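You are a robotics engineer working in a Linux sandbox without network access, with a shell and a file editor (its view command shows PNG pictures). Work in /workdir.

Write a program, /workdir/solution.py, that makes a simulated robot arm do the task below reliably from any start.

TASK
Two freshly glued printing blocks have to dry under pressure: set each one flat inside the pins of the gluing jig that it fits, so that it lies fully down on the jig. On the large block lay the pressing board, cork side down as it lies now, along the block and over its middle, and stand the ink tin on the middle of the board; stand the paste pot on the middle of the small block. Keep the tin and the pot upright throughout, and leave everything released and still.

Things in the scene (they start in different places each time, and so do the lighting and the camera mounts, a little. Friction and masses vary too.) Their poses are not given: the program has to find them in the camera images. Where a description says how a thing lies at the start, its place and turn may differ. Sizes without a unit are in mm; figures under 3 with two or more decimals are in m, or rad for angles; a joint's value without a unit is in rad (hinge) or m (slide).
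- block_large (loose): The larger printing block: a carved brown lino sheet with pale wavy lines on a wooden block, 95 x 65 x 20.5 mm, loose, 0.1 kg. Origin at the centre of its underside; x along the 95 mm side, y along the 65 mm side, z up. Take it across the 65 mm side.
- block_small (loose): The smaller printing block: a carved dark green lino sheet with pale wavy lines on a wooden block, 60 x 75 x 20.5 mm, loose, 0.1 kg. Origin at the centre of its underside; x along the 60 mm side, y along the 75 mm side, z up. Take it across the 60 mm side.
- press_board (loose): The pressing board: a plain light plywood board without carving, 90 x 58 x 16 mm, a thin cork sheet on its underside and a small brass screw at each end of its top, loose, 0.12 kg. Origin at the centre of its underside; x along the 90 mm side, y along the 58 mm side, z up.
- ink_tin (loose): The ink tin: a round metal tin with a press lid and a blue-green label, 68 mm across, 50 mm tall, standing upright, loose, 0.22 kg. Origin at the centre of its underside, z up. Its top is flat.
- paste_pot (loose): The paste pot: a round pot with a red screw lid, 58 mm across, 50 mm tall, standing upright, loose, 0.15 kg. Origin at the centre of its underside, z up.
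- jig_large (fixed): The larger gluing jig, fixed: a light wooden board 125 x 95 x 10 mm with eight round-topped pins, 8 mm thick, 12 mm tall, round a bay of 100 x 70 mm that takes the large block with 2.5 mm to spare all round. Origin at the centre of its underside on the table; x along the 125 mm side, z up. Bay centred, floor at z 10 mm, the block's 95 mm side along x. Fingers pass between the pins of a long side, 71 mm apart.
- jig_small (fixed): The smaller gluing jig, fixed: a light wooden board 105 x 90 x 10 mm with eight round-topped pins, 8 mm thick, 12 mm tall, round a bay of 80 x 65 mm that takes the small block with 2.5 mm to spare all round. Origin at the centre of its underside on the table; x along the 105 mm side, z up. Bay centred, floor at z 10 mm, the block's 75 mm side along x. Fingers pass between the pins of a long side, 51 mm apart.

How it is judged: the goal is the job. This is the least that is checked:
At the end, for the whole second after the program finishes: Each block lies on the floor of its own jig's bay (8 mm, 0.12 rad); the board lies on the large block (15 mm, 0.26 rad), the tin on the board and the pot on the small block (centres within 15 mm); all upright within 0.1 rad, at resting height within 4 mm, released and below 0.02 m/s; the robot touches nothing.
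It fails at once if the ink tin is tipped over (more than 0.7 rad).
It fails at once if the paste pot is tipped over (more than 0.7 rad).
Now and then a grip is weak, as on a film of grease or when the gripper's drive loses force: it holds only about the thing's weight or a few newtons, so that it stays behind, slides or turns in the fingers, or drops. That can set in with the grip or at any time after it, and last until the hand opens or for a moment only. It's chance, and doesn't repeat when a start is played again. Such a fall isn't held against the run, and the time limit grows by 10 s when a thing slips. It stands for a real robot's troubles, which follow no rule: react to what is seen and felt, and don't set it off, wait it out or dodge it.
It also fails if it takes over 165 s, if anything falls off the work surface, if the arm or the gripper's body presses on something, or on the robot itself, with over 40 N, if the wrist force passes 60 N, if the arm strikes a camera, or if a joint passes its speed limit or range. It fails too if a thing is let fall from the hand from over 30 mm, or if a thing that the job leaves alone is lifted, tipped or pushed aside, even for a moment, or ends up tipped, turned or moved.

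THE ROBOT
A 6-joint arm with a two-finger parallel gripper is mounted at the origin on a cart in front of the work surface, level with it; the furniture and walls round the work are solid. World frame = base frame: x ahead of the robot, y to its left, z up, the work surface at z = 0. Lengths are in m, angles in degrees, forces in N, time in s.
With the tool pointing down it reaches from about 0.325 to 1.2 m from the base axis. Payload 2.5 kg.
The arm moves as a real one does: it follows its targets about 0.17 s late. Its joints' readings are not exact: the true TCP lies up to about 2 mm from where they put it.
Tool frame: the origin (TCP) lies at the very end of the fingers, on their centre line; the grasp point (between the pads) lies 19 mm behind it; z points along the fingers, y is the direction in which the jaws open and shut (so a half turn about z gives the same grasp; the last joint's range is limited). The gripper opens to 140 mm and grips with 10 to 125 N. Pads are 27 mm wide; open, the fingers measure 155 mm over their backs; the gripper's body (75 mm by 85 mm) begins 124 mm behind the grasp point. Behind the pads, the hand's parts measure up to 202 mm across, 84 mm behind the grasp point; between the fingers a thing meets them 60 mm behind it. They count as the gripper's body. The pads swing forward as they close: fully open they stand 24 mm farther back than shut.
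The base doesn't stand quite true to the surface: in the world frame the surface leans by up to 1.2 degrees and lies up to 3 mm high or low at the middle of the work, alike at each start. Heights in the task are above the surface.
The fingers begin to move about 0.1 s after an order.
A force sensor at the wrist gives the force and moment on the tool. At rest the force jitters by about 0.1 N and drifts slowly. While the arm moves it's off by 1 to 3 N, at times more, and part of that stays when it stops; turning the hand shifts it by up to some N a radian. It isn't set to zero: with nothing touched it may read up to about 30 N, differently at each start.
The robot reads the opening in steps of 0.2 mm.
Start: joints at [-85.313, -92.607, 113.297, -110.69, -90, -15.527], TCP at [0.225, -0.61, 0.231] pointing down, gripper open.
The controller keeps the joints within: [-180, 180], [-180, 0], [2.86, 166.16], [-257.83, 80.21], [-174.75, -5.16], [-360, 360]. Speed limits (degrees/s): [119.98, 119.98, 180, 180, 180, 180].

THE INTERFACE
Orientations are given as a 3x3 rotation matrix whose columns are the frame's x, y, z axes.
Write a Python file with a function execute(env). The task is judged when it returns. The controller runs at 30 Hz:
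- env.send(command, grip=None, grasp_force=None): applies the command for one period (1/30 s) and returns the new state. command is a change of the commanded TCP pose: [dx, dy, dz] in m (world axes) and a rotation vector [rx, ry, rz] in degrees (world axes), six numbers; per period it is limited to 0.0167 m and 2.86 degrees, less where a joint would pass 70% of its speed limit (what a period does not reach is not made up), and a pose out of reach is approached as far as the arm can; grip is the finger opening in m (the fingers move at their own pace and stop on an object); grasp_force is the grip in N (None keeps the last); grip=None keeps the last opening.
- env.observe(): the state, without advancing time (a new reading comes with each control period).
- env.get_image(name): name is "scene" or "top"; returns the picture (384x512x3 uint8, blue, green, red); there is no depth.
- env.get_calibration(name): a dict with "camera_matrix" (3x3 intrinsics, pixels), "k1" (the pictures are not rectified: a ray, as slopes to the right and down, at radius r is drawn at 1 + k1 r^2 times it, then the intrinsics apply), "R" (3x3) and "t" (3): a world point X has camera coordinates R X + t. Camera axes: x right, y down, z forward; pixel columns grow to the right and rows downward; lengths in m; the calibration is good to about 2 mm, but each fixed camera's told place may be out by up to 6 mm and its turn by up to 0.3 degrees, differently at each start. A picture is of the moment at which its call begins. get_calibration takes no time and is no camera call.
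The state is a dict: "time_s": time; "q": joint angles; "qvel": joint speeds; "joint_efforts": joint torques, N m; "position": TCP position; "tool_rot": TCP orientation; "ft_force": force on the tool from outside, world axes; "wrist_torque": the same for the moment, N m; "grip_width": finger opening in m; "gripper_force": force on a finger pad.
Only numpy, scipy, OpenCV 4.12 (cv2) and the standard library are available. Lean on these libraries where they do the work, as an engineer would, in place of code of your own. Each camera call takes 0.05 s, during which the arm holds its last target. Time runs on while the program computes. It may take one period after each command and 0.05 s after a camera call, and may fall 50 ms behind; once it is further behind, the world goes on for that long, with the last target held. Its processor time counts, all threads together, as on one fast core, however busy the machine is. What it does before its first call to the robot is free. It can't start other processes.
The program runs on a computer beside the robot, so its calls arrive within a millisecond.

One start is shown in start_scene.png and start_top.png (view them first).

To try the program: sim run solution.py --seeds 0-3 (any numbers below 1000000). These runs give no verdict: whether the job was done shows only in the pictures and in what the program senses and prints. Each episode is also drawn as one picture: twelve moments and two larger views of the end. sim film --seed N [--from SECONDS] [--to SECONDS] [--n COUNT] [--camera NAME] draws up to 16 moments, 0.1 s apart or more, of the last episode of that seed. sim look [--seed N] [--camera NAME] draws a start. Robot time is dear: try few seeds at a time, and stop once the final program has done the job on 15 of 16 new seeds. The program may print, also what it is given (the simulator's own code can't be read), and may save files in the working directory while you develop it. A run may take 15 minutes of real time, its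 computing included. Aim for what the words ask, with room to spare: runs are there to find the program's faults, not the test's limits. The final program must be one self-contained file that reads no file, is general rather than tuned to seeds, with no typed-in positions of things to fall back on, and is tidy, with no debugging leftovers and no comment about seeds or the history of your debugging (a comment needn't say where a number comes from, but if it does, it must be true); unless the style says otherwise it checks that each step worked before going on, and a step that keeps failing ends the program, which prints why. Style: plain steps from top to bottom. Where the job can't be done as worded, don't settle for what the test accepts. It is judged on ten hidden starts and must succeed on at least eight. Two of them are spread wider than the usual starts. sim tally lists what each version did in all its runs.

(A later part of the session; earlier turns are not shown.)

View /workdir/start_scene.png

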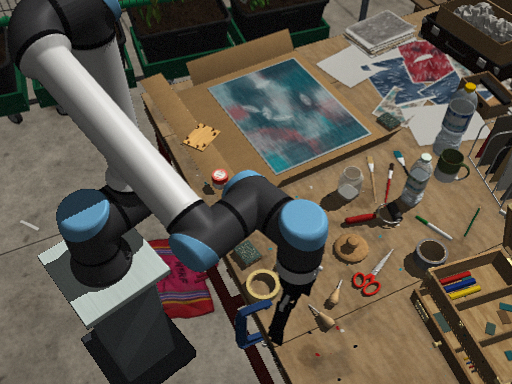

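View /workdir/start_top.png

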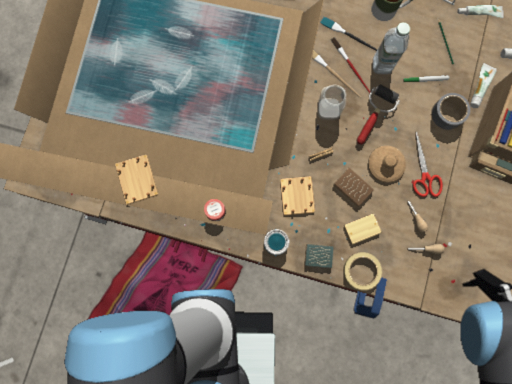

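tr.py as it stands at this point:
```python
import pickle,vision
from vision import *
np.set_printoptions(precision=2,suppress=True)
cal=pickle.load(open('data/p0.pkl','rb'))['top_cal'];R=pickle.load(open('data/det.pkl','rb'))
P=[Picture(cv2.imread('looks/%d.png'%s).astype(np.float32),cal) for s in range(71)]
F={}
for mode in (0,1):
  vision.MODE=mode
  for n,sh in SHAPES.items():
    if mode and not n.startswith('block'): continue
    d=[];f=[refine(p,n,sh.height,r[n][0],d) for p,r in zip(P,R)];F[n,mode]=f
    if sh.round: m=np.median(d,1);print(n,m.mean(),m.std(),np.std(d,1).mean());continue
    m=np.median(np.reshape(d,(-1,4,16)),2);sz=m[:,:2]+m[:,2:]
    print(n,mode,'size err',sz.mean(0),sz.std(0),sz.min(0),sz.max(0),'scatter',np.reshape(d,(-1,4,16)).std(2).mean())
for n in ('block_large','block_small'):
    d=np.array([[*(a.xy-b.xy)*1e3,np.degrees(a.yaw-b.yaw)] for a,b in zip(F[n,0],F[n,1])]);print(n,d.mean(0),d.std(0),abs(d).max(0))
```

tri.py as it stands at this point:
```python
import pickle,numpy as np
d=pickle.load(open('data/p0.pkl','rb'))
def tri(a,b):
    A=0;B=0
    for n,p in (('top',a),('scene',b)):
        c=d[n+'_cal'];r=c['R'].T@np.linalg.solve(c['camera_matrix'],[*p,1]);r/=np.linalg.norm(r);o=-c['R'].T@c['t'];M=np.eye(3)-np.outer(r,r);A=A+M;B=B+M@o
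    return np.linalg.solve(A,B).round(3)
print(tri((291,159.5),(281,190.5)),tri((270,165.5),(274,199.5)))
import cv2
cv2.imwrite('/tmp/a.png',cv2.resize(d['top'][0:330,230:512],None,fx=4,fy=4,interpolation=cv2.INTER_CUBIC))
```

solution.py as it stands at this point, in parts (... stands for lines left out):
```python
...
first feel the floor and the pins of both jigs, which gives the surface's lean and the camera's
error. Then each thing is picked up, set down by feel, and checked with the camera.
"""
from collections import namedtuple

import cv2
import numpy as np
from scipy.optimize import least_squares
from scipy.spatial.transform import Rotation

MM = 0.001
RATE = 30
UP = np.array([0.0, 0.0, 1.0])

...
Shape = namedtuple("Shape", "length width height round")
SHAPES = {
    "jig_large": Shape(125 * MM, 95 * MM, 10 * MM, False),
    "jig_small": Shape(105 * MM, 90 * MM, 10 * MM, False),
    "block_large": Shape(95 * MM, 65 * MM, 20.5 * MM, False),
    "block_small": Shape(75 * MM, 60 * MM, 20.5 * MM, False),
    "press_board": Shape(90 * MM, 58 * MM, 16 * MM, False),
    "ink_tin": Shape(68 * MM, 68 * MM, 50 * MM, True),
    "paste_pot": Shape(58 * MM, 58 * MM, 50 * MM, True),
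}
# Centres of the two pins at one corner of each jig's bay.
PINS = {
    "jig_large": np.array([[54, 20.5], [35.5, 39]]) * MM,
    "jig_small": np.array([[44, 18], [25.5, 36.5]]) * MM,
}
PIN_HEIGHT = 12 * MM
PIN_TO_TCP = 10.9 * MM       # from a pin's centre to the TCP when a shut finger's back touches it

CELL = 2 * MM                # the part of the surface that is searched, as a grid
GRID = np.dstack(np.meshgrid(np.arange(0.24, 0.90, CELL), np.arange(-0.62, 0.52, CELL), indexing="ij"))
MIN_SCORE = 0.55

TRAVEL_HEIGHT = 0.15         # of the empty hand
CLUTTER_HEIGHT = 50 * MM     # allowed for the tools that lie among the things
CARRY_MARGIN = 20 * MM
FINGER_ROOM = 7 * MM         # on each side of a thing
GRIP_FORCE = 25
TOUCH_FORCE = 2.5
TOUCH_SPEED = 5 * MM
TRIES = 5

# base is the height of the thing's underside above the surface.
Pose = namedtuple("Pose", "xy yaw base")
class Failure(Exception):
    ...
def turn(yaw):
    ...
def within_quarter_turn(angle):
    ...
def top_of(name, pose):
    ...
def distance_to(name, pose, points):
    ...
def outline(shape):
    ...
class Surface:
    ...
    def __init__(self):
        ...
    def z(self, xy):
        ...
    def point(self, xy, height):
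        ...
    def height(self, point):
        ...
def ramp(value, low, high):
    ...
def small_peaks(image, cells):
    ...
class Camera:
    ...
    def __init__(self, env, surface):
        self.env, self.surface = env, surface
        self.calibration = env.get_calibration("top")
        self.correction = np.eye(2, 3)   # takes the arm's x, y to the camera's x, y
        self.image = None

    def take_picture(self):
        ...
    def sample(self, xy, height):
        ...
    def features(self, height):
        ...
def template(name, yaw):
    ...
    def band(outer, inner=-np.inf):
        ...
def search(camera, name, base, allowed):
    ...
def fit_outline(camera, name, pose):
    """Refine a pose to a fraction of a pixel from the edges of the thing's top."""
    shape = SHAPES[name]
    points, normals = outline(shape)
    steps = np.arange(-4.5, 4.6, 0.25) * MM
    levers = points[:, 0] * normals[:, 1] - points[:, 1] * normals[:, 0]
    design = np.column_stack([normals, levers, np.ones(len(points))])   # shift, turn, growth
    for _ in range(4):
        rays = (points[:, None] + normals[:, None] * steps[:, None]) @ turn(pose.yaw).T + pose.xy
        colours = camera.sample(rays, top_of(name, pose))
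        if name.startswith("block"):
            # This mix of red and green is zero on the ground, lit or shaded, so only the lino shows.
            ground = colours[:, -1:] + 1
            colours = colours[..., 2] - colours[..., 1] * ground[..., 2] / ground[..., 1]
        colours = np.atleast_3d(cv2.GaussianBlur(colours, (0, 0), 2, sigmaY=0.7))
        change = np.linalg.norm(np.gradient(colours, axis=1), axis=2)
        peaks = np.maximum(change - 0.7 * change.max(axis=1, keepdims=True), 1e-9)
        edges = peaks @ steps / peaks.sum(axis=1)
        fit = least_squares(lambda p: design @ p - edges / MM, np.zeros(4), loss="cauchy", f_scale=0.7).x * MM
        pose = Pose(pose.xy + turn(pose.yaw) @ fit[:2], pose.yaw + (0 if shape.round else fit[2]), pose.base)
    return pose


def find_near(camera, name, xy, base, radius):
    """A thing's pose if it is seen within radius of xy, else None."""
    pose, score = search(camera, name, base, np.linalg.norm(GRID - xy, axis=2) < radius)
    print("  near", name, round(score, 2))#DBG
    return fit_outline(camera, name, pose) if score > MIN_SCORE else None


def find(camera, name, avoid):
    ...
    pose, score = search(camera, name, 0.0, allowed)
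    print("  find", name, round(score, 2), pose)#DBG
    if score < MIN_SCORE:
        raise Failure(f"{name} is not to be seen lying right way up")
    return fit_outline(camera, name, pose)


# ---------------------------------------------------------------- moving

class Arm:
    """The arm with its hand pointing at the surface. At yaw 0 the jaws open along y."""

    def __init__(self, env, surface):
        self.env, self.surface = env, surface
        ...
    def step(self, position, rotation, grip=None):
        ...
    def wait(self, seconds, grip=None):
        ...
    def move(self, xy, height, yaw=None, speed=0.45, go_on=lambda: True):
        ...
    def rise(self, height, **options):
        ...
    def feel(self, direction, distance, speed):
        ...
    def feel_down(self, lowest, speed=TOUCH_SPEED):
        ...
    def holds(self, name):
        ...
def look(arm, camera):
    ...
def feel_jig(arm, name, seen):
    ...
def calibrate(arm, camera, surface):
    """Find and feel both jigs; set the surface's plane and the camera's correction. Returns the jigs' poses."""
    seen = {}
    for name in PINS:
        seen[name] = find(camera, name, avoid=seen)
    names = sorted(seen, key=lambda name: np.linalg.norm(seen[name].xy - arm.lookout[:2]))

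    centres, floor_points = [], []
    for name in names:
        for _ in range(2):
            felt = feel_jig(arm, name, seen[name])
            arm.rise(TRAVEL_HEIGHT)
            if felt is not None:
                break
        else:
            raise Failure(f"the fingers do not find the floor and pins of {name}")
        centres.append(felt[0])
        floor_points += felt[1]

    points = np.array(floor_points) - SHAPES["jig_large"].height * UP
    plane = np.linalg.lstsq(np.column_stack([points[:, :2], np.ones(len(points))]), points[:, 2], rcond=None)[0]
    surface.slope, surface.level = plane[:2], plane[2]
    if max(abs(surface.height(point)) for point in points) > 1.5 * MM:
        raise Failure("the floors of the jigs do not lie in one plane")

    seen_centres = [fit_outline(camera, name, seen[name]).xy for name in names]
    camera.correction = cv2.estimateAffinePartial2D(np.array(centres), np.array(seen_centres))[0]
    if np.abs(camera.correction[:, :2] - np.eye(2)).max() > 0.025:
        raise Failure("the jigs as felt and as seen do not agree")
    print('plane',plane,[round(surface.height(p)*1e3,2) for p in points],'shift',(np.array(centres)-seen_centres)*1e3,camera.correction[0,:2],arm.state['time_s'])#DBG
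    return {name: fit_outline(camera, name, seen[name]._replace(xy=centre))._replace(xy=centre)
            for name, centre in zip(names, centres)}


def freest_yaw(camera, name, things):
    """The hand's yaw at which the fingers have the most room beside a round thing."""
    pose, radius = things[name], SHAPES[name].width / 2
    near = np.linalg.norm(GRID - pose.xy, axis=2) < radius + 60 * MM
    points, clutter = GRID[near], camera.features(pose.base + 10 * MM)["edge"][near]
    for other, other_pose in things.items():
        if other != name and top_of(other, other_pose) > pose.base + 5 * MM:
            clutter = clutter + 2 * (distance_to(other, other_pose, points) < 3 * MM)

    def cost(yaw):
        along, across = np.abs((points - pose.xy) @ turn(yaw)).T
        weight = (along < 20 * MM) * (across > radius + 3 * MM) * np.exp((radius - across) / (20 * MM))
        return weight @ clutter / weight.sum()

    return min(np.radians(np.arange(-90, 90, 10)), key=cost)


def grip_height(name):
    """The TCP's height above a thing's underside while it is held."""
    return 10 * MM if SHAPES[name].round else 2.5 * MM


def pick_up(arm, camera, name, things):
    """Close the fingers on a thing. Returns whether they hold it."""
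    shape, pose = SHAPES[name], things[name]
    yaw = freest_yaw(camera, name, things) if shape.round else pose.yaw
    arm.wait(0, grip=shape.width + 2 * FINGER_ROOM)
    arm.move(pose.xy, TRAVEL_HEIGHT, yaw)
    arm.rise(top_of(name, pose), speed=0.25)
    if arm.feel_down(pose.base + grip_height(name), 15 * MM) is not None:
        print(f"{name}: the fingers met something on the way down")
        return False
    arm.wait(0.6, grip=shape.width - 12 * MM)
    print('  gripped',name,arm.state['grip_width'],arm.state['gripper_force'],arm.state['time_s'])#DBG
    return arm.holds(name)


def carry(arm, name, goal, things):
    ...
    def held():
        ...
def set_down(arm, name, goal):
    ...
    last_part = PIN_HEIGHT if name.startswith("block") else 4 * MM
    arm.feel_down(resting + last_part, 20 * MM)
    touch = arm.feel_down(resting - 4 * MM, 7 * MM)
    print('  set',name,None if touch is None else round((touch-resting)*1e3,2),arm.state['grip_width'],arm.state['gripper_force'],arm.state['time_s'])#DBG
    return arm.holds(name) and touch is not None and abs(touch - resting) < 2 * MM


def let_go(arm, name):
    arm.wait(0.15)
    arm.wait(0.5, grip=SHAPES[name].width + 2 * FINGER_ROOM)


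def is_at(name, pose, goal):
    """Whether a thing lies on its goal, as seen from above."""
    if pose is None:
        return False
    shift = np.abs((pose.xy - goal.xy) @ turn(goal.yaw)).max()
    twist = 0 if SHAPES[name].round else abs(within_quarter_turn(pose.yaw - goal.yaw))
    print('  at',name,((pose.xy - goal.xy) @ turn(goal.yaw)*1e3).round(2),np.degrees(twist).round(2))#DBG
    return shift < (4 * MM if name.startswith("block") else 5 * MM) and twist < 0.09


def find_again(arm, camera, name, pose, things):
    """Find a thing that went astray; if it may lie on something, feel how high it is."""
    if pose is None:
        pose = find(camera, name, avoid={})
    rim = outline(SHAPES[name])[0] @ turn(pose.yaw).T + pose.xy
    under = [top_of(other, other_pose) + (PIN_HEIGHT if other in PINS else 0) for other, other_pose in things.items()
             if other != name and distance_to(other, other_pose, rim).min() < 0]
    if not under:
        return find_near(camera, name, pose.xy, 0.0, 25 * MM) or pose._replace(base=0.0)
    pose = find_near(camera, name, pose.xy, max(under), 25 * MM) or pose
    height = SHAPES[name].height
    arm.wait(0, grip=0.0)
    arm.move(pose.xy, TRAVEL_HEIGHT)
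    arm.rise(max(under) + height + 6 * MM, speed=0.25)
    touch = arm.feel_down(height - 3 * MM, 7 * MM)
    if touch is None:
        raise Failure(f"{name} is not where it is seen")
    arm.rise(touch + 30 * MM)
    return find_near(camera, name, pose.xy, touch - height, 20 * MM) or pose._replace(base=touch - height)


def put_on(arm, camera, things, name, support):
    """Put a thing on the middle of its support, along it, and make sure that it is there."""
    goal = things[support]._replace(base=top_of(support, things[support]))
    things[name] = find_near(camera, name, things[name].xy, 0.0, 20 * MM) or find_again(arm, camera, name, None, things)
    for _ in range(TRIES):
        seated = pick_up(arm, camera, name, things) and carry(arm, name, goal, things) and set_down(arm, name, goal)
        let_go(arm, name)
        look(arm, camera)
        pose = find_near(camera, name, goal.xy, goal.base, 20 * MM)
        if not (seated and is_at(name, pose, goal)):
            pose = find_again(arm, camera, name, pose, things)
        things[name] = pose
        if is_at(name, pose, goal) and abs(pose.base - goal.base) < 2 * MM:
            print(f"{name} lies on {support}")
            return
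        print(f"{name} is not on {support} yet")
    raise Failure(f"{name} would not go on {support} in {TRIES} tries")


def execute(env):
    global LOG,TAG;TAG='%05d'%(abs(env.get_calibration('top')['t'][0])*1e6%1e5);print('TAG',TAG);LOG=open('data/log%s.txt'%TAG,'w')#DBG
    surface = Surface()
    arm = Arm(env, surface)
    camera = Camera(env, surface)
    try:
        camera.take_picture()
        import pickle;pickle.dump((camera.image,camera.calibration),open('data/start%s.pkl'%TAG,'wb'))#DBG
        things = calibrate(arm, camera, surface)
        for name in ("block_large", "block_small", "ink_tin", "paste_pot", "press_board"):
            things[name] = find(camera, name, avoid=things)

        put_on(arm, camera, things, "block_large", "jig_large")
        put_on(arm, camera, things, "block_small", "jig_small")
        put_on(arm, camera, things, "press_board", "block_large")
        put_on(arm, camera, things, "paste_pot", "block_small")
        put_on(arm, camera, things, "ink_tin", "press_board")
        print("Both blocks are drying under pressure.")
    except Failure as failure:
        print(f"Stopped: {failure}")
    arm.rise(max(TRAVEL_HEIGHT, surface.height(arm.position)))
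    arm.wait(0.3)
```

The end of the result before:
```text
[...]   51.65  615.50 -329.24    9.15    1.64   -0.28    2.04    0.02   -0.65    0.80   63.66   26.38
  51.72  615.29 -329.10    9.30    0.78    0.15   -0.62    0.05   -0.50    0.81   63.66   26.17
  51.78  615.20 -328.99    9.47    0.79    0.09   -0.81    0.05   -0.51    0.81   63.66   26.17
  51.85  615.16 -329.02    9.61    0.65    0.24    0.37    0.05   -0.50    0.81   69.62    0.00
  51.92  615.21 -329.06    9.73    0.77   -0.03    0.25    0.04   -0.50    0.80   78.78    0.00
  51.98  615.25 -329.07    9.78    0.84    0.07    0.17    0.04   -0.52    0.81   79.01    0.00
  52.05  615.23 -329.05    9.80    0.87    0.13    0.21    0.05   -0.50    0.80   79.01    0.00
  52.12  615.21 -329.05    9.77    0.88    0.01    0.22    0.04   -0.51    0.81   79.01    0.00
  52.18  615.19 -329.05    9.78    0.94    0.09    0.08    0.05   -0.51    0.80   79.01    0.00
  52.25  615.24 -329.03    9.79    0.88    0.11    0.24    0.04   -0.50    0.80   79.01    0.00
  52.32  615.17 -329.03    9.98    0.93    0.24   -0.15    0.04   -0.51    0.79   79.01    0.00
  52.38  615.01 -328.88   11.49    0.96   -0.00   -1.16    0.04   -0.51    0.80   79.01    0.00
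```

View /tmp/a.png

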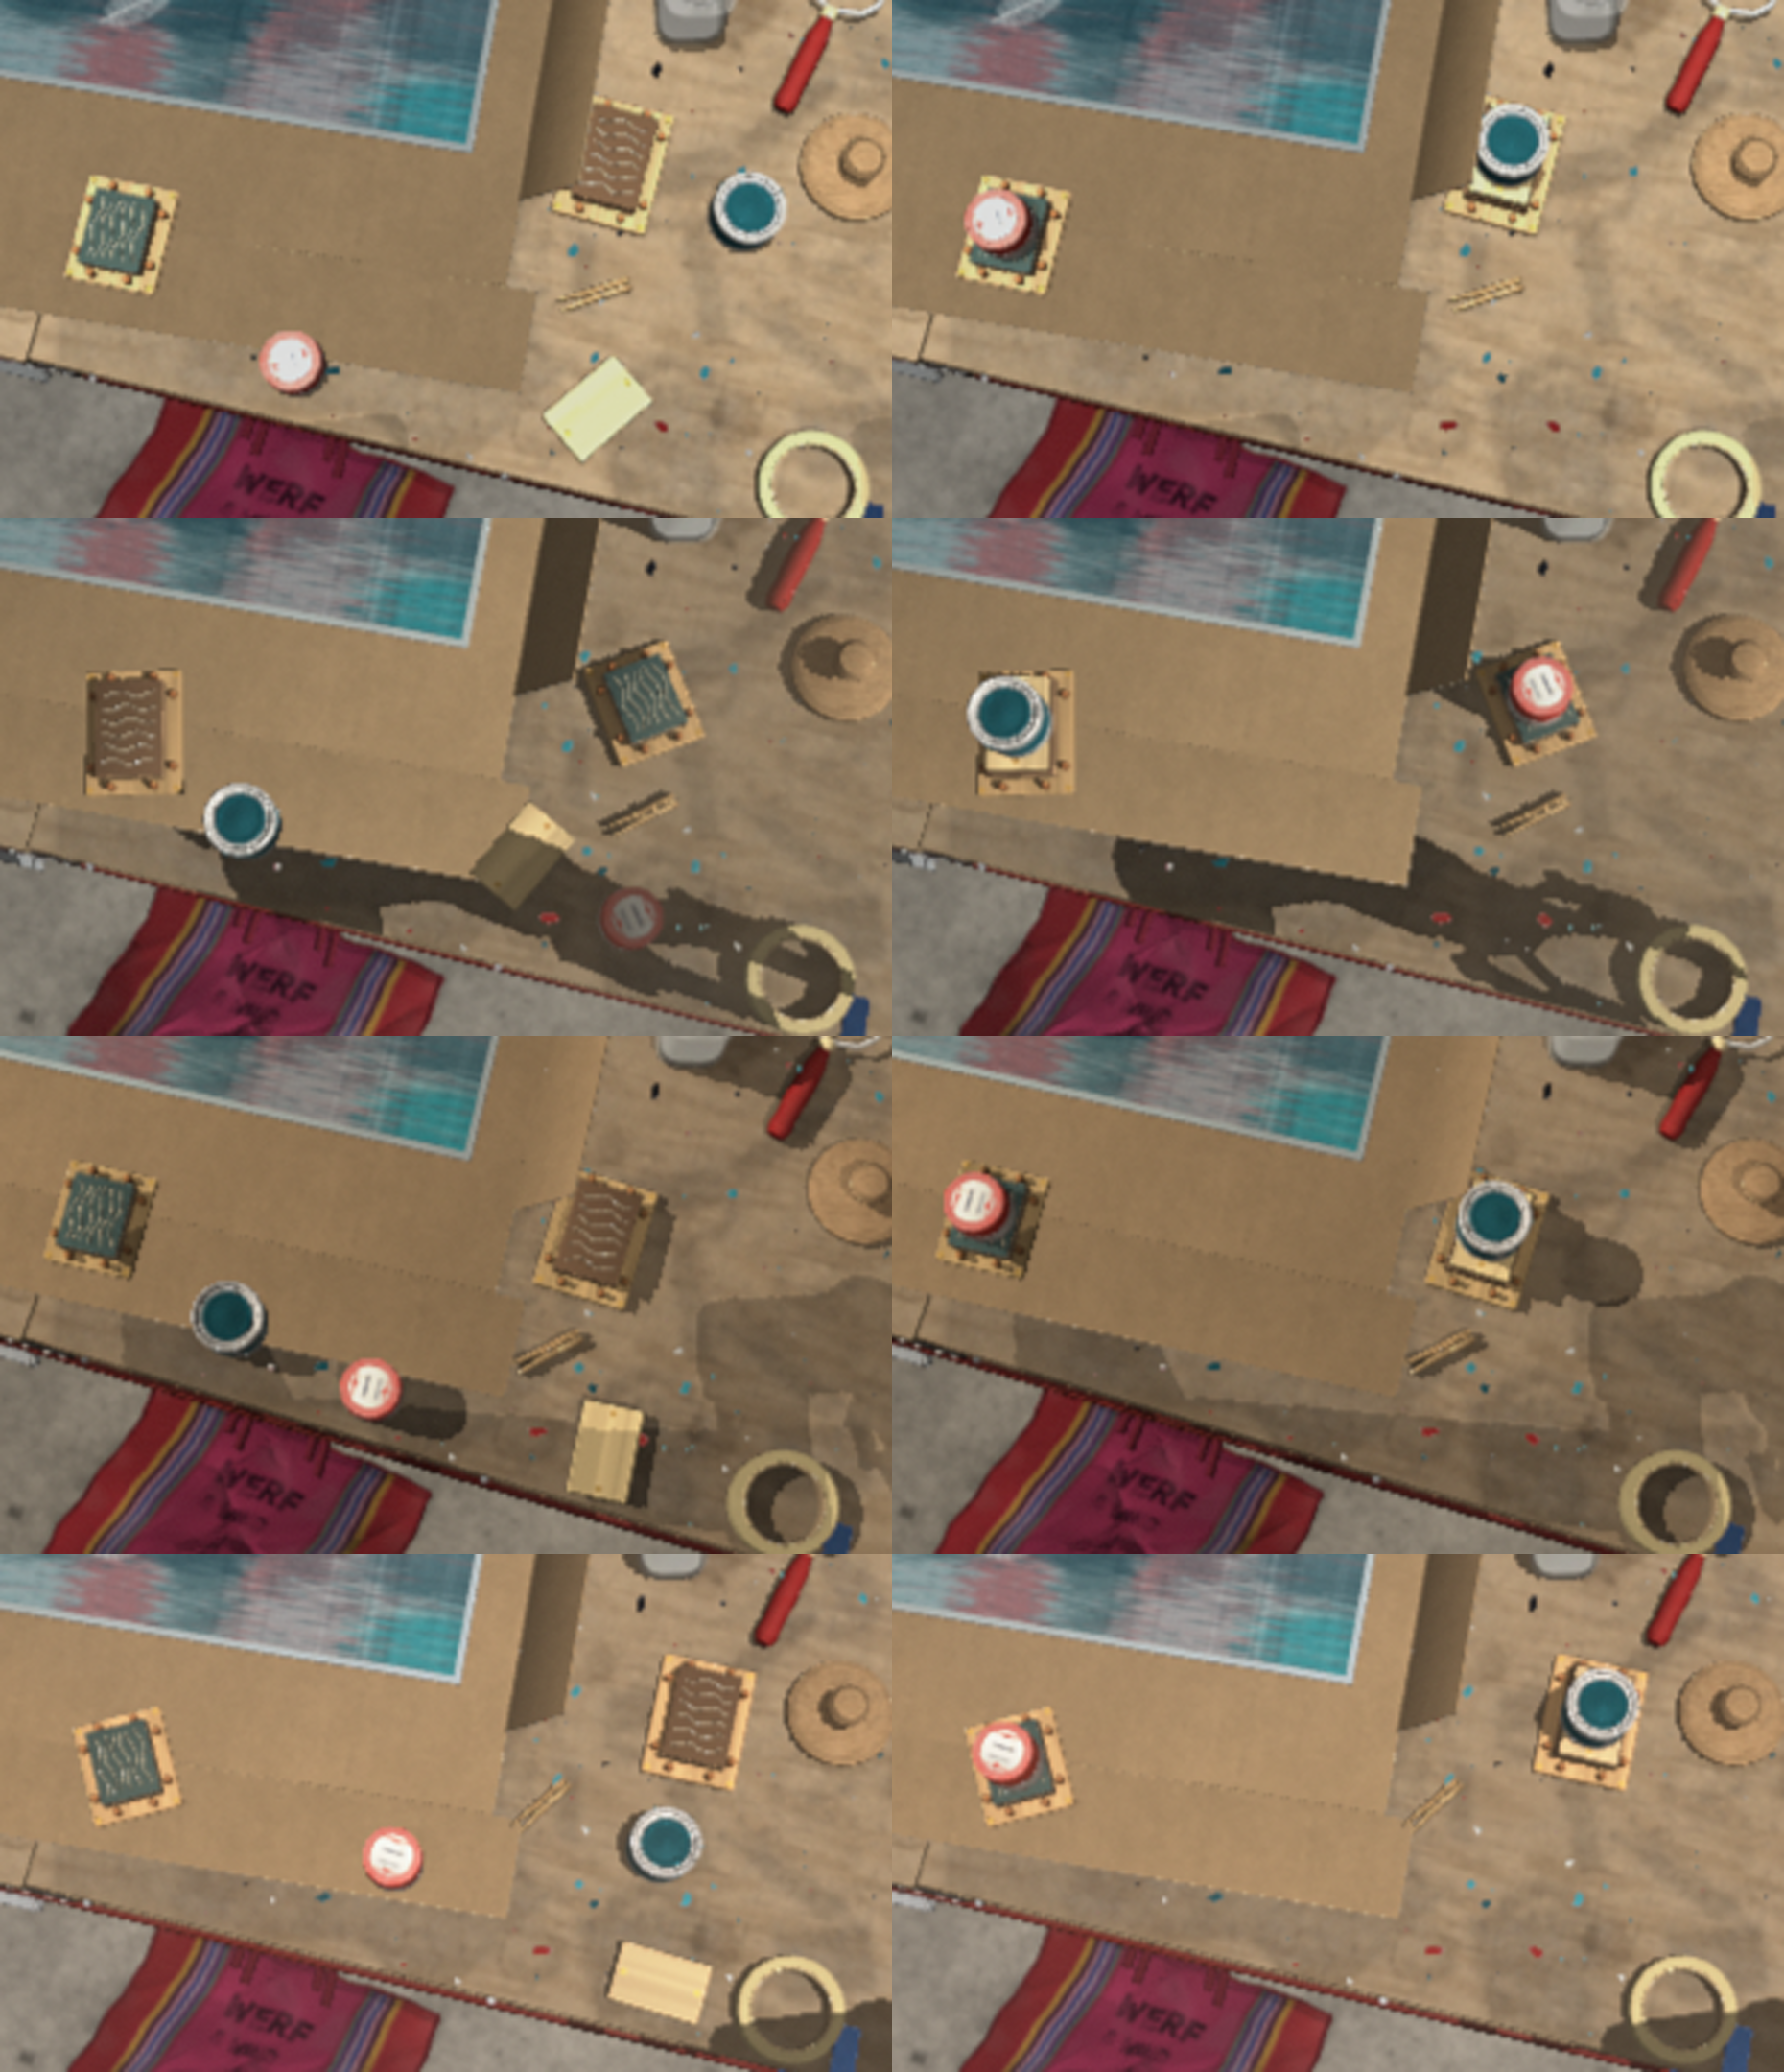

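```bash
cd /workdir; cat > off.py <<'E'
import pickle,glob,re,io,contextlib,numpy as np,cv2,sys
import dev as D
np.set_printoptions(precision=2,suppress=True,linewidth=200)
class E:
    def __init__(s,c):s.c=c
    def get_calibration(s,n):return s.c
def load(tag):
    img,cal=pickle.load(open('data/start%s.pkl'%tag,'rb'));S=D.Surface();S.slope=np.array([-.017,.01]);S.level=.0103
    c=D.Camera(E(cal),S);c.image=img;return c
def quiet(f,*a,**k):
    with contextlib.redirect_stdout(io.StringIO()):return f(*a,**k)
if __name__=='__main__':
  for tag in ('01288','90675'):
    c=load(tag);j=quiet(D.find,c,'jig_large',{});b=quiet(D.find,c,'block_large',{})
    for k,pose in enumerate((b,j._replace(base=.01))):
        if k:c.image=cv2.imread(sorted(glob.glob('data/%s_*'%tag))[0]).astype(np.float32)
        p,n=D.outline(D.SHAPES['block_large']);st=np.arange(-6,10,1.5)*1e-3
        col=c.sample((p[:,None]+n[:,None]*st[:,None])@D.turn(pose.yaw).T+pose.xy,pose.base+.0205)
        col=np.median(col.reshape(4,16,-1,3),1)
        print(tag,k,pose)
        for s in col: print(' G',s[:,1].round(),'\n   r',s[:,2]/s[:,1],'\n   y',s[:,1]/s[:,0])
E
python3 off.py
```

```text
01288 0 Pose(xy=array([ 0.41, -0.14]), yaw=np.float64(0.63017786698147), base=0.0)
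 G [ 92.  92.  93. 100. 117. 133. 142. 142. 142. 142. 142.] 
   r [1.31 1.31 1.3  1.28 1.25 1.24 1.23 1.23 1.23 1.23 1.23] 
   y [1.32 1.32 1.32 1.33 1.34 1.34 1.34 1.35 1.35 1.36 1.36]
 G [ 96.  95.  91.  87.  86. 100. 117. 129. 130. 131. 130.] 
   r [1.3  1.31 1.3  1.28 1.24 1.17 1.17 1.17 1.18 1.18 1.18] 
   y [1.33 1.33 1.33 1.33 1.31 1.27 1.24 1.25 1.25 1.25 1.25]
 G [ 97.  98. 102. 107. 115. 126. 133. 136. 136. 138. 139.] 
   r [1.3  1.31 1.28 1.27 1.22 1.19 1.19 1.19 1.19 1.19 1.19] 
   y [1.33 1.33 1.33 1.32 1.29 1.28 1.28 1.28 1.28 1.28 1.27]
 G [ 97.  94.  96. 104. 116. 127. 134. 135. 136. 135. 136.] 
   r [1.29 1.31 1.31 1.27 1.22 1.19 1.18 1.17 1.17 1.18 1.18] 
   y [1.34 1.33 1.33 1.3  1.29 1.27 1.27 1.26 1.26 1.26 1.27]
01288 1 Pose(xy=array([ 0.61, -0.33]), yaw=np.float64(-0.24769248215491596), base=0.01)
 G [ 89.  89.  92. 105. 126. 146. 162. 166. 162. 150. 135.] 
   r [1.32 1.33 1.31 1.31 1.26 1.29 1.29 1.28 1.27 1.24 1.2 ] 
   y [1.34 1.34 1.35 1.39 1.42 1.42 1.45 1.46 1.45 1.39 1.31]
 G [ 92.  89.  87.  82.  79.  87. 103. 135. 165. 185. 189.] 
   r [1.31 1.32 1.32 1.3  1.29 1.29 1.32 1.28 1.27 1.25 1.24] 
   y [1.34 1.34 1.35 1.37 1.38 1.44 1.44 1.46 1.46 1.45 1.45]
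 G [ 95.  94.  90.  85.  82.  97. 132. 158. 175. 176. 176.] 
   r [1.31 1.31 1.31 1.29 1.28 1.28 1.29 1.29 1.28 1.28 1.28] 
   y [1.36 1.34 1.35 1.36 1.37 1.41 1.44 1.45 1.45 1.44 1.44]
 G [ 95.  93.  96. 114. 144. 166. 181. 188. 194. 198. 193.] 
   r [1.31 1.31 1.31 1.3  1.3  1.29 1.27 1.24 1.22 1.21 1.23] 
   y [1.34 1.34 1.36 1.39 1.43 1.45 1.45 1.45 1.46 1.46 1.45]
90675 0 Pose(xy=array([ 0.52, -0.33]), yaw=np.float64(1.4836569950101155), base=0.0)
 G [ 85.  83.  78.  68.  57.  56.  68.  92. 115. 130. 134.] 
   r [1.33 1.33 1.33 1.3  1.29 1.22 1.18 1.18 1.18 1.18 1.19] 
   y [1.4  1.41 1.4  1.42 1.4  1.35 1.32 1.31 1.31 1.31 1.31]
 G [ 86.  84.  78.  68.  58.  57.  72.  99. 116. 121. 122.] 
   r [1.32 1.32 1.32 1.32 1.29 1.23 1.18 1.18 1.18 1.18 1.19] 
   y [1.41 1.41 1.43 1.45 1.42 1.37 1.33 1.31 1.3  1.31 1.3 ]
 G [ 86.  86.  87.  95. 109. 118. 124. 128. 127. 127. 127.] 
   r [1.33 1.33 1.33 1.29 1.24 1.21 1.19 1.18 1.19 1.19 1.19] 
   y [1.42 1.42 1.41 1.38 1.37 1.34 1.33 1.32 1.33 1.33 1.32]
 G [ 85.  85.  88.  94. 106. 119. 129. 132. 132. 132. 132.] 
   r [1.32 1.32 1.31 1.28 1.25 1.22 1.2  1.2  1.2  1.19 1.19] 
   y [1.41 1.41 1.41 1.39 1.36 1.34 1.32 1.32 1.33 1.34 1.34]
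90675 1 Pose(xy=array([0.57, 0.26]), yaw=np.float64(0.3131578340050464), base=0.01)
 G [ 84.  84.  90. 105. 132. 159. 174. 169. 156. 141. 128.] 
   r [1.32 1.32 1.32 1.3  1.29 1.28 1.27 1.26 1.26 1.24 1.24] 
   y [1.4  1.4  1.44 1.46 1.5  1.53 1.52 1.51 1.48 1.44 1.42]
 G [ 82.  83.  95. 123. 157. 181. 190. 189. 184. 172. 150.] 
   r [1.33 1.32 1.32 1.29 1.27 1.26 1.22 1.23 1.25 1.25 1.25] 
   y [1.4  1.42 1.46 1.51 1.53 1.53 1.53 1.53 1.52 1.52 1.49]
 G [ 87.  87.  82.  72.  61.  57.  64.  95. 136. 164. 175.] 
   r [1.32 1.32 1.33 1.32 1.3  1.29 1.28 1.27 1.27 1.27 1.26] 
   y [1.41 1.41 1.41 1.41 1.42 1.44 1.5  1.53 1.53 1.53 1.53]
 G [ 87.  87.  87.  86.  82.  85. 111. 145. 173. 185. 187.] 
   r [1.33 1.33 1.32 1.33 1.32 1.3  1.28 1.27 1.27 1.24 1.24] 
   y [1.39 1.39 1.4  1.4  1.4  1.44 1.51 1.53 1.53 1.53 1.52]
```

```bash
cd /workdir; python3 - <<'E'
s=open('dev.py').read()
def rep(a,b):
    global s
    assert s.count(a)==1,a
    s=s.replace(a,b)
rep('''            # This mix of red and green is zero on the ground, lit or shaded, so only the lino shows.
            ground = colours[:, -1:] + 1
            colours = colours[..., 2] - colours[..., 1] * ground[..., 2] / ground[..., 1]
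        colours = np.atleast_3d(cv2.GaussianBlur(colours, (0, 0), 2, sigmaY=0.7))
''','''            # Take out the colour of the ground, lit or shaded, so that only the lino shows.
            ground = colours[:, -1:] + 1
            colours = colours - ground * (colours * ground).sum(axis=2, keepdims=True) / (ground ** 2).sum(axis=2, keepdims=True)
        colours = cv2.GaussianBlur(colours, (0, 0), 2, sigmaY=0.7)
''')
open('dev2.py','w').write(s)
E
cat > cmp.py <<'E'
from off import *
import dev2 as D2
for f in sorted(glob.glob('data/start*.pkl')):
    tag=f[10:15];c=load(tag);T={}
    for n in ('jig_large','jig_small','block_large','block_small'):T[n]=quiet(D.find,c,n,T)
    o=[]
    for n in ('block_large','block_small'):
        p=D2.fit_outline(c,n,T[n]);o+=[(p.xy-T[n].xy)@D.turn(p.yaw)*1e3]
    c.image=cv2.imread(sorted(glob.glob('data/%s_*'%tag))[1]).astype(np.float32)
    for n in ('large','small'):
        j=T['jig_'+n]
        for M in (D,D2):
            p=quiet(M.find_near,c,'block_'+n,j.xy,.01,.02);o+=[np.r_[(p.xy-j.xy)@D.turn(j.yaw)*1e3,np.degrees(p.yaw-j.yaw)]]
    print(tag,*o)
E
python3 cmp.py
cat > clr.py <<'E'
from off import *
from multiprocessing import Pool
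cv2.setNumThreads(1)
def f(s):
    c=load('90675');c.image=cv2.imread('looks/%d.png'%s).astype(np.float32);T={};o=[]
    for n in ('jig_large','jig_small',"block_large", "block_small", "ink_tin", "paste_pot", "press_board"):T[n]=quiet(D.find,c,n,T)
    e=c.features(.01)['edge']
    for n,p in list(T.items())[2:]:
        sh=D.SHAPES[n];yaw=D.freest_yaw(c,n,T) if sh.round else p.yaw
        a,b=np.abs((D.GRID-p.xy)@D.turn(yaw)).transpose(2,0,1);m=(a<.0135)&(b>sh.width/2+.007)&(b<sh.width/2+.0155)
        gap=min(D.distance_to(k,q,D.GRID[m]).min() for k,q in T.items() if k!=n)
        g=np.arange(-.08,.08,.0007);im=np.clip(c.sample(np.dstack(np.meshgrid(g,g))@D.turn(yaw).T+p.xy,.01),0,255).astype(np.uint8)
        px=lambda v:int((v+.08)/.0007)
        for sg in (1,-1):cv2.rectangle(im,(px(-.0135),px(sg*(sh.width/2+.007))),(px(.0135),px(sg*(sh.width/2+.0145))),(255,0,0))
        cv2.putText(im,str(s),(3,14),0,.5,(255,255,255))
        m=(a<.018)&(b>sh.width/2+.009)&(b<sh.width/2+.024)
        o.append((gap,e[m].mean(),s,n,im))
    return o
R=sum(Pool(4).map(f,range(71)),[])
A=sorted(R,key=lambda r:r[0])[:8];print([(round(r[0]*1e3),r[2],r[3]) for r in A])
A+=sorted(R,key=lambda r:-r[1])[:32]
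cv2.imwrite('/tmp/a.png',np.vstack([np.hstack([r[4] for r in A[i:i+8]]) for i in range(0,40,8)]))
E
python3 clr.py
```

View /tmp/a.png

```text
01288 [0.05 0.05] [0.02 0.03] [-2.9  -0.24 -0.6 ] [-0.68  0.03 -0.09] [-0.32 -1.32 -0.14] [-0.32 -1.32 -0.13]
07489 [-0.32  0.02] [ 0.06 -0.  ] [ 1.15 -0.09 -0.98] [-0.64 -2.75  0.32] [1.32 0.85 1.18] [1.2  0.82 1.29]
30522 [0.03 0.27] [0.02 0.06] [ 0.73 -0.35  0.15] [ 0.53 -0.41 -0.26] [-0.51 -1.29 -0.05] [-0.65 -1.24 -0.12]
87907 [-0.08  0.17] [0.01 0.01] [ 0.35 -1.54 -0.56] [-0.05 -5.52  0.23] [-0.23 -1.35  0.17] [-0.32 -1.34  0.17]
90675 [0.12 0.09] [ 0.11 -0.04] [-2.71 -2.68  0.91] [-1.79 -2.32 -0.43] [ 0.07  0.25 -0.06] [ 0.1   0.27 -0.1 ]
[(10, 8, 'block_large'), (11, 21, 'paste_pot'), (12, 23, 'block_small'), (14, 55, 'block_small'), (14, 58, 'block_small'), (14, 64, 'block_small'), (14, 0, 'block_small'), (14, 17, 'paste_pot')]
```

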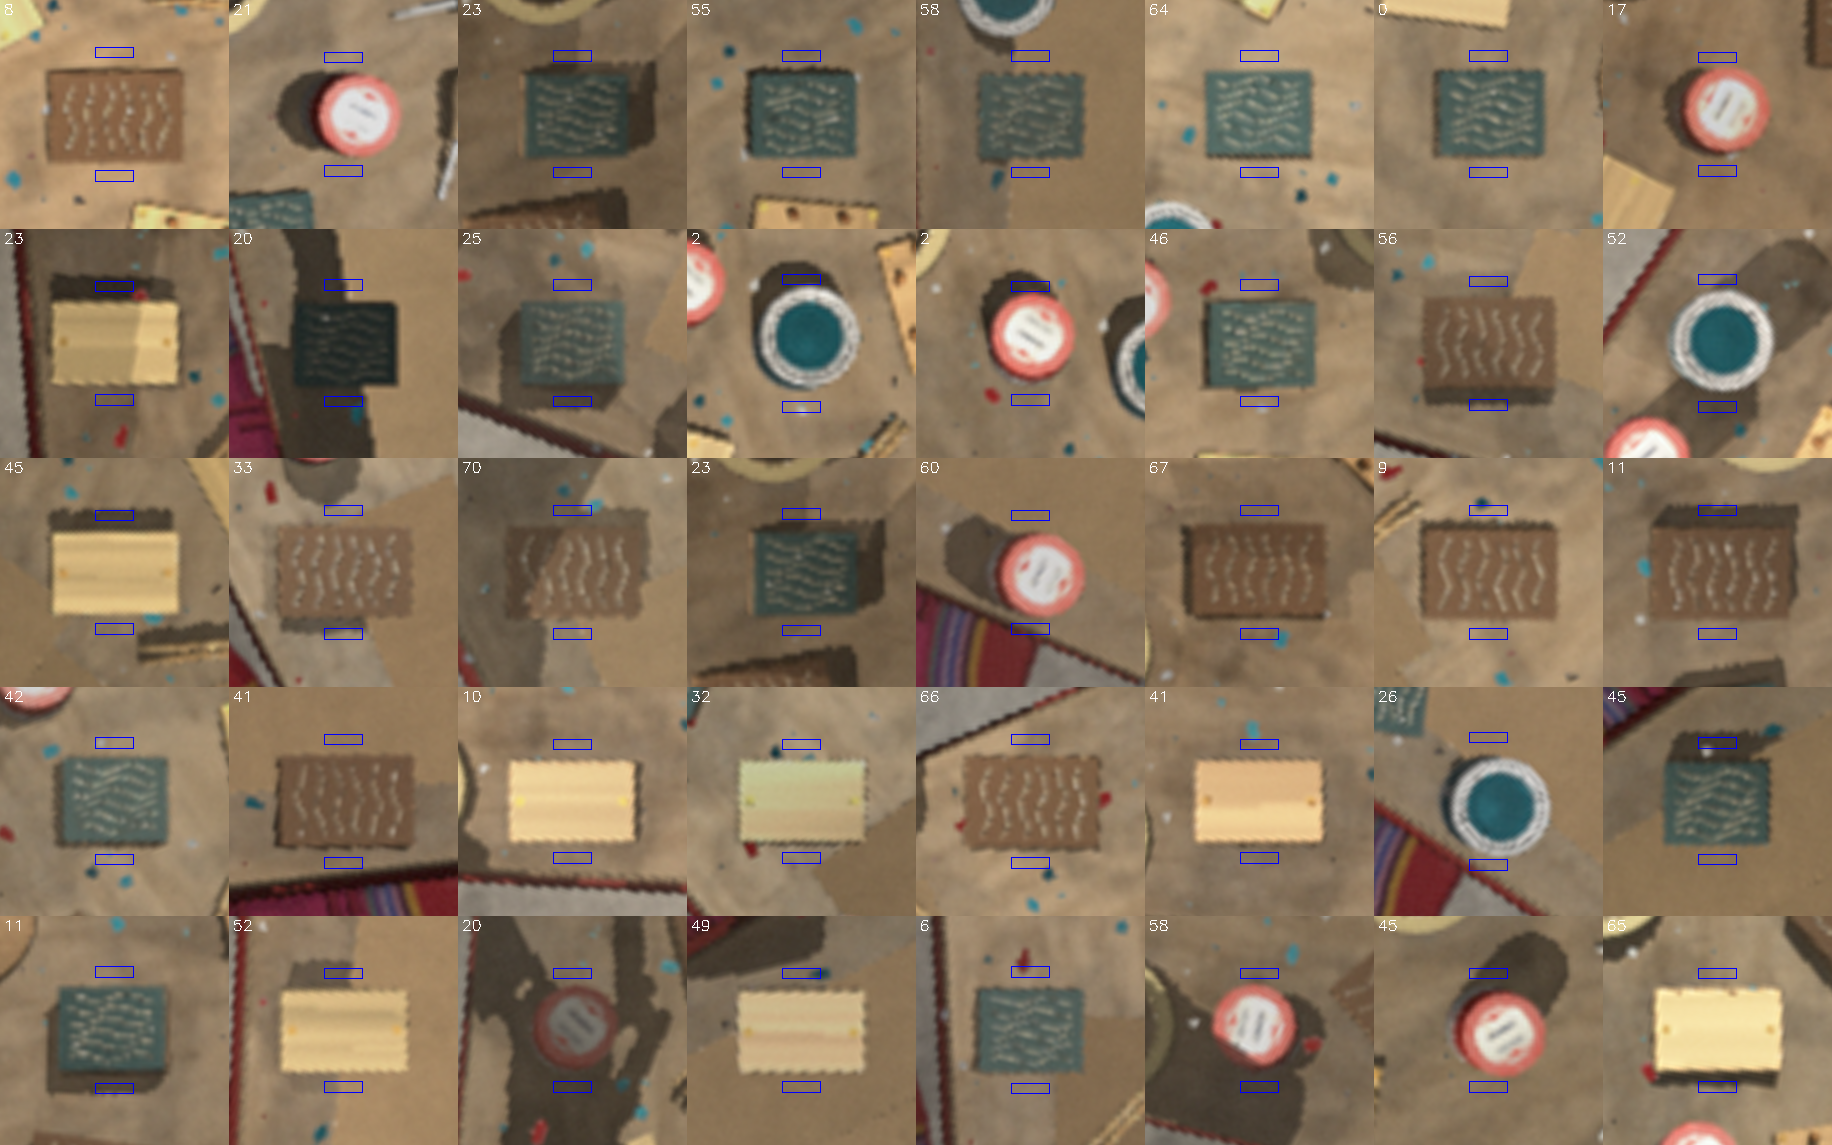

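```bash
cd /workdir; python3 - <<'E'
s=open('dev.py').read()
def rep(a,b):
    global s
    assert s.count(a)==1,a
    s=s.replace(a,b)
rep("import least_squares","import least_squares, minimize")
rep('''        self.image = None
''','''        self.image = None
        self.carvings = {}               # how each block's top looked when it was first found
''')
rep("MIN_SCORE = 0.55","MIN_SCORE = 0.5")
a=s.index("def find_near(");b=s.index("# ---------------------------------------------------------------- moving")
s=s[:a]+'''def carving(camera, name, pose):
    """The pattern of lines on a block's top, as a unit vector."""
    shape = SHAPES[name]
    axes = [np.linspace(-1, 1, int(size / MM)) * (size / 2 - 6 * MM) for size in (shape.length, shape.width)]
    points = np.dstack(np.meshgrid(*axes)) @ turn(pose.yaw).T + pose.xy
    patch = np.log(camera.sample(points, top_of(name, pose))[..., 1] + 8)
    lines = (cv2.GaussianBlur(patch, (0, 0), 1.5) - cv2.GaussianBlur(patch, (0, 0), 5)).ravel()
    return lines / np.linalg.norm(lines)


def fit_carving(camera, name, pose):
    """Refine a block's pose from its carving, which shows well even where its edges do not."""
    def moved(p):
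        return Pose(pose.xy + p[:2] * MM, pose.yaw + np.radians(p[2]), pose.base)

    def mismatch(p):
        return -carving(camera, name, moved(p)) @ camera.carvings[name]

    simplex = 2 * np.eye(4, 3)
    fits = [minimize(mismatch, start, method="Nelder-Mead", options={"initial_simplex": start + simplex, "xatol": 0.05})
            for start in np.array([[0, 0, 0], [0, 0, 180]])]
    print('  carving',[round(-f.fun,2) for f in fits])#DBG
    return moved(min(fits, key=lambda fit: fit.fun).x)


def refine(camera, name, pose):
    if name in camera.carvings:
        return fit_carving(camera, name, pose)
    pose = fit_outline(camera, name, pose)
    if name in BLOCKS:
        camera.carvings[name] = carving(camera, name, pose)
    return pose


def cells_near(xy, radius):
    return np.linalg.norm(GRID - xy, axis=2) < radius


def find_near(camera, name, xy, base):
    """A thing's pose if it is seen near xy, else None."""
    pose, score = search(camera, name, base, cells_near(xy, 25 * MM))
    print("  near", name, round(score, 2))#DBG
    return refine(camera, name, pose) if score > MIN_SCORE else None


def find(camera, name, avoid):
    """A thing's pose anywhere on the surface but on the things in avoid."""
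    allowed = np.ones(GRID.shape[:2], bool)
    for other, pose in avoid.items():
        allowed &= distance_to(other, pose, GRID) > 0
    pose, score = search(camera, name, 0.0, allowed)
    print("  find", name, round(score, 2), pose)#DBG
    if score < MIN_SCORE:
        raise Failure(f"{name} is not to be seen lying right way up")
    return refine(camera, name, pose)


def find_jigs(camera):
    """Both jigs' poses. They look alike, so both ways of naming the two places are compared."""
    first = find(camera, "jig_large", avoid={})
    second = find(camera, "jig_small", avoid={"jig_large": first})
    namings = [{name: search(camera, name, 0.0, cells_near(place.xy, 25 * MM)) for name, place in zip(PINS, places)}
               for places in ((first, second), (second, first))]
    best = max(namings, key=lambda naming: sum(score for _, score in naming.values()))
    return {name: refine(camera, name, pose) for name, (pose, _) in best.items()}


'''+s[b:]
rep("PIN_HEIGHT = 12","BLOCKS = (\"block_large\", \"block_small\")\nPIN_HEIGHT = 12")
rep('if name.startswith("block"):\n            # This','if name in BLOCKS:\n            # This')
rep('''    seen = {}
    for name in PINS:
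        seen[name] = find(camera, name, avoid=seen)
''','''    seen = find_jigs(camera)
''')
rep("near = np.linalg.norm(GRID - pose.xy, axis=2) < radius + 60 * MM","near = cells_near(pose.xy, radius + 60 * MM)")
rep("CARRY_MARGIN = 20 * MM\n","")
rep("CLUTTER_HEIGHT = 50 * MM     # allowed for the tools that lie among the things","CARRY_HEIGHT = 70 * MM       # at least, of a held thing's underside: clears the tools lying about")
a=s.index("def pick_up(");b=s.index("def execute(")
s=s[:a]+'''def let_go(arm, name):
    arm.wait(0.1)
    arm.wait(0.4, grip=SHAPES[name].width + 2 * FINGER_ROOM)


def pick_up(arm, camera, name, things):
    """Close the fingers on a thing. Returns whether they hold it firmly."""
    shape, pose = SHAPES[name], things[name]
    yaw = freest_yaw(camera, name, things) if shape.round else pose.yaw
    arm.wait(0, grip=shape.width + 2 * FINGER_ROOM)
    arm.move(pose.xy, TRAVEL_HEIGHT, yaw)
    arm.rise(top_of(name, pose) + 2 * MM, speed=0.25)
    touch = arm.feel_down(pose.base + grip_height(name), 15 * MM)
    if touch is not None:
        print(f"{name}: the fingers met something on the way down")
        if touch > pose.base + shape.height / 2:
            return False
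        arm.rise(touch + 3 * MM)   # the pads swing forward as they close
    for _ in range(3):
        arm.wait(0.6, grip=shape.width - 12 * MM)
        print('  gripped',name,arm.state['grip_width'],arm.state['gripper_force'],arm.state['time_s'])#DBG
        if not arm.holds(name):
            break
        if arm.state["gripper_force"] > GRIP_FORCE / 2:
            return True
        print(f"{name}: the grip is weak")
        let_go(arm, name)
    return False


def carry(arm, name, goal, things):
    """Take the held thing over its goal, clear of what stands on the way. Returns whether it is still held."""
    route = np.linspace(things[name].xy, goal.xy, 40)
    tops = [top_of(other, pose) for other, pose in things.items()
            if other != name and distance_to(other, pose, route).min() < 90 * MM]
    # High enough even if the thing slides down to the fingertips.
    height = max(CARRY_HEIGHT + grip_height(name), max(tops) + SHAPES[name].height + 3 * MM)

    def held():
        return arm.holds(name)

    arm.rise(height, speed=0.2, go_on=held)
    if held():
        arm.move(goal.xy, height, None if SHAPES[name].round else goal.yaw, speed=0.3, go_on=held)
    if not held():
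        print(f"{name} slipped out of the fingers")
    return held()


def set_down(arm, name, goal):
    """Lower the held thing until it touches. Returns whether it did so at its resting height."""
    resting = goal.base + grip_height(name)
    arm.rise(goal.base + SHAPES[name].height, speed=0.2)
    arm.feel_down(resting + (PIN_HEIGHT if name in BLOCKS else 4 * MM), 20 * MM)
    touch = arm.feel_down(resting - 4 * MM, 7 * MM)

    # The jaws centre a block across its width, so one that lands on the pins is off along its length.
    for shift in (3 * MM, -3 * MM, 0):
        if name not in BLOCKS or touch is None or touch < resting + 0.6 * PIN_HEIGHT:
            break
        print(f"{name} touches too early; trying {shift / MM:+.0f} mm along the bay")
        arm.rise(touch + PIN_HEIGHT + MM)
        arm.move(goal.xy + turn(goal.yaw) @ [shift, 0], touch + PIN_HEIGHT + MM)
        arm.rise(touch + 4 * MM)
        touch = arm.feel_down(resting - 4 * MM, 7 * MM)
    print('  set',name,None if touch is None else round((touch-resting)*1e3,2),arm.state['grip_width'],arm.state['gripper_force'],arm.state['time_s'])#DBG
    return arm.holds(name) and touch is not None and abs(touch - resting) < 2 * MM


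def is_on(name, pose, goal):
    """Whether a thing lies on its goal, at the right height."""
    if pose is None:
        return False
    twist = 0 if SHAPES[name].round else abs(within_quarter_turn(pose.yaw - goal.yaw))
    print('  at',name,((pose.xy - goal.xy) @ turn(goal.yaw)*1e3).round(2),np.degrees(twist).round(2),round((pose.base-goal.base)*1e3,2))#DBG
    return np.linalg.norm(pose.xy - goal.xy) < 6 * MM and twist < 0.09 and abs(pose.base - goal.base) < 2 * MM


def find_again(arm, camera, name, pose, things):
    """Find a thing that may have gone astray; if it may lie on something, feel how high it is."""
    pose = pose or find(camera, name, avoid={})
    rim = outline(SHAPES[name])[0] @ turn(pose.yaw).T + pose.xy
    under = [top_of(other, other_pose) + (PIN_HEIGHT if other in PINS else 0) for other, other_pose in things.items()
             if other != name and distance_to(other, other_pose, rim).min() < 0]
    base = 0.0
    if under:
        height = SHAPES[name].height
        pose = find_near(camera, name, pose.xy, max(under)) or pose
        arm.wait(0, grip=0.0)
        arm.move(pose.xy, TRAVEL_HEIGHT)
        arm.rise(max(under) + height + 10 * MM, speed=0.25)
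        touch = arm.feel_down(height - 3 * MM, 7 * MM)
        if touch is None:
            raise Failure(f"{name} is not where it is seen")
        arm.rise(TRAVEL_HEIGHT)
        base = touch - height
    return find_near(camera, name, pose.xy, base) or pose._replace(base=base)


def put_on(arm, camera, things, name, support):
    """Put a thing on the middle of its support, along it, and make sure that it is there."""
    goal = things[support]._replace(base=top_of(support, things[support]))
    things[name] = find_near(camera, name, things[name].xy, 0.0) or find_again(arm, camera, name, None, things)
    for _ in range(TRIES):
        seated = pick_up(arm, camera, name, things) and carry(arm, name, goal, things) and set_down(arm, name, goal)
        let_go(arm, name)
        look(arm, camera)
        pose = find_near(camera, name, goal.xy, goal.base)
        if not (seated and is_on(name, pose, goal)):
            pose = find_again(arm, camera, name, pose, things)
        things[name] = pose
        if is_on(name, pose, goal):
            print(f"{name} lies on {support}")
            return
        print(f"{name} is not on {support} yet")
    raise Failure(f"{name} would not go on {support} in {TRIES} tries")


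'''+s[b:]
open('dev.py','w').write(s)
E
cat > cmp.py <<'E'
from off import *
import time
for f in sorted(glob.glob('data/start*.pkl')):
    tag=f[10:15];c=load(tag);T=quiet(D.find_jigs,c)
    for n in ('block_large','block_small'):T[n]=quiet(D.find,c,n,T)
    o=[]
    c.image=cv2.imread(sorted(glob.glob('data/%s_*'%tag))[1]).astype(np.float32)
    for n in ('large','small'):
        j=T['jig_'+n];t=time.process_time()
        p=D.find_near(c,'block_'+n,j.xy,.01);o+=[np.r_[(p.xy-j.xy)@D.turn(j.yaw)*1e3,np.degrees(D.within_quarter_turn(p.yaw-j.yaw))],round(time.process_time()-t,2)]
    print(tag,*o)
E
OMP_NUM_THREADS=1 python3 cmp.py
```

```text
  near block_large 0.82
  carving [np.float64(0.82), np.float64(0.58)]
  near block_small 0.81
  carving [np.float64(0.59), np.float64(0.34)]
01288 [ 1.4   0.72 -0.31] 0.23 [-0.59 -0.84 -0.79] 0.2
  near block_large 0.76
  carving [np.float64(0.79), np.float64(0.74)]
  near block_small 0.84
  carving [np.float64(0.67), np.float64(0.38)]
07489 [-0.17  0.75  0.19] 0.22 [ 0.27 -0.82 -0.71] 0.23
  near block_large 0.82
  carving [np.float64(0.75), np.float64(0.81)]
  near block_small 0.87
  carving [np.float64(0.64), np.float64(0.42)]
30522 [ 0.26 -1.65 -0.04] 0.24 [-0.35 -0.29 -0.69] 0.19
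  near block_large 0.73
  carving [np.float64(0.72), np.float64(0.59)]
  near block_small 0.86
  carving [np.float64(0.5), np.float64(0.28)]
87907 [ 1.75  0.15 -0.73] 0.25 [-1.49 -0.57  0.52] 0.21
  near block_large 0.78
  carving [np.float64(0.57), np.float64(0.73)]
  near block_small 0.85
  carving [np.float64(0.6), np.float64(0.54)]
90675 [-0.52 -1.04  0.17] 0.21 [ 1.16  0.15 -0.87] 0.2
```

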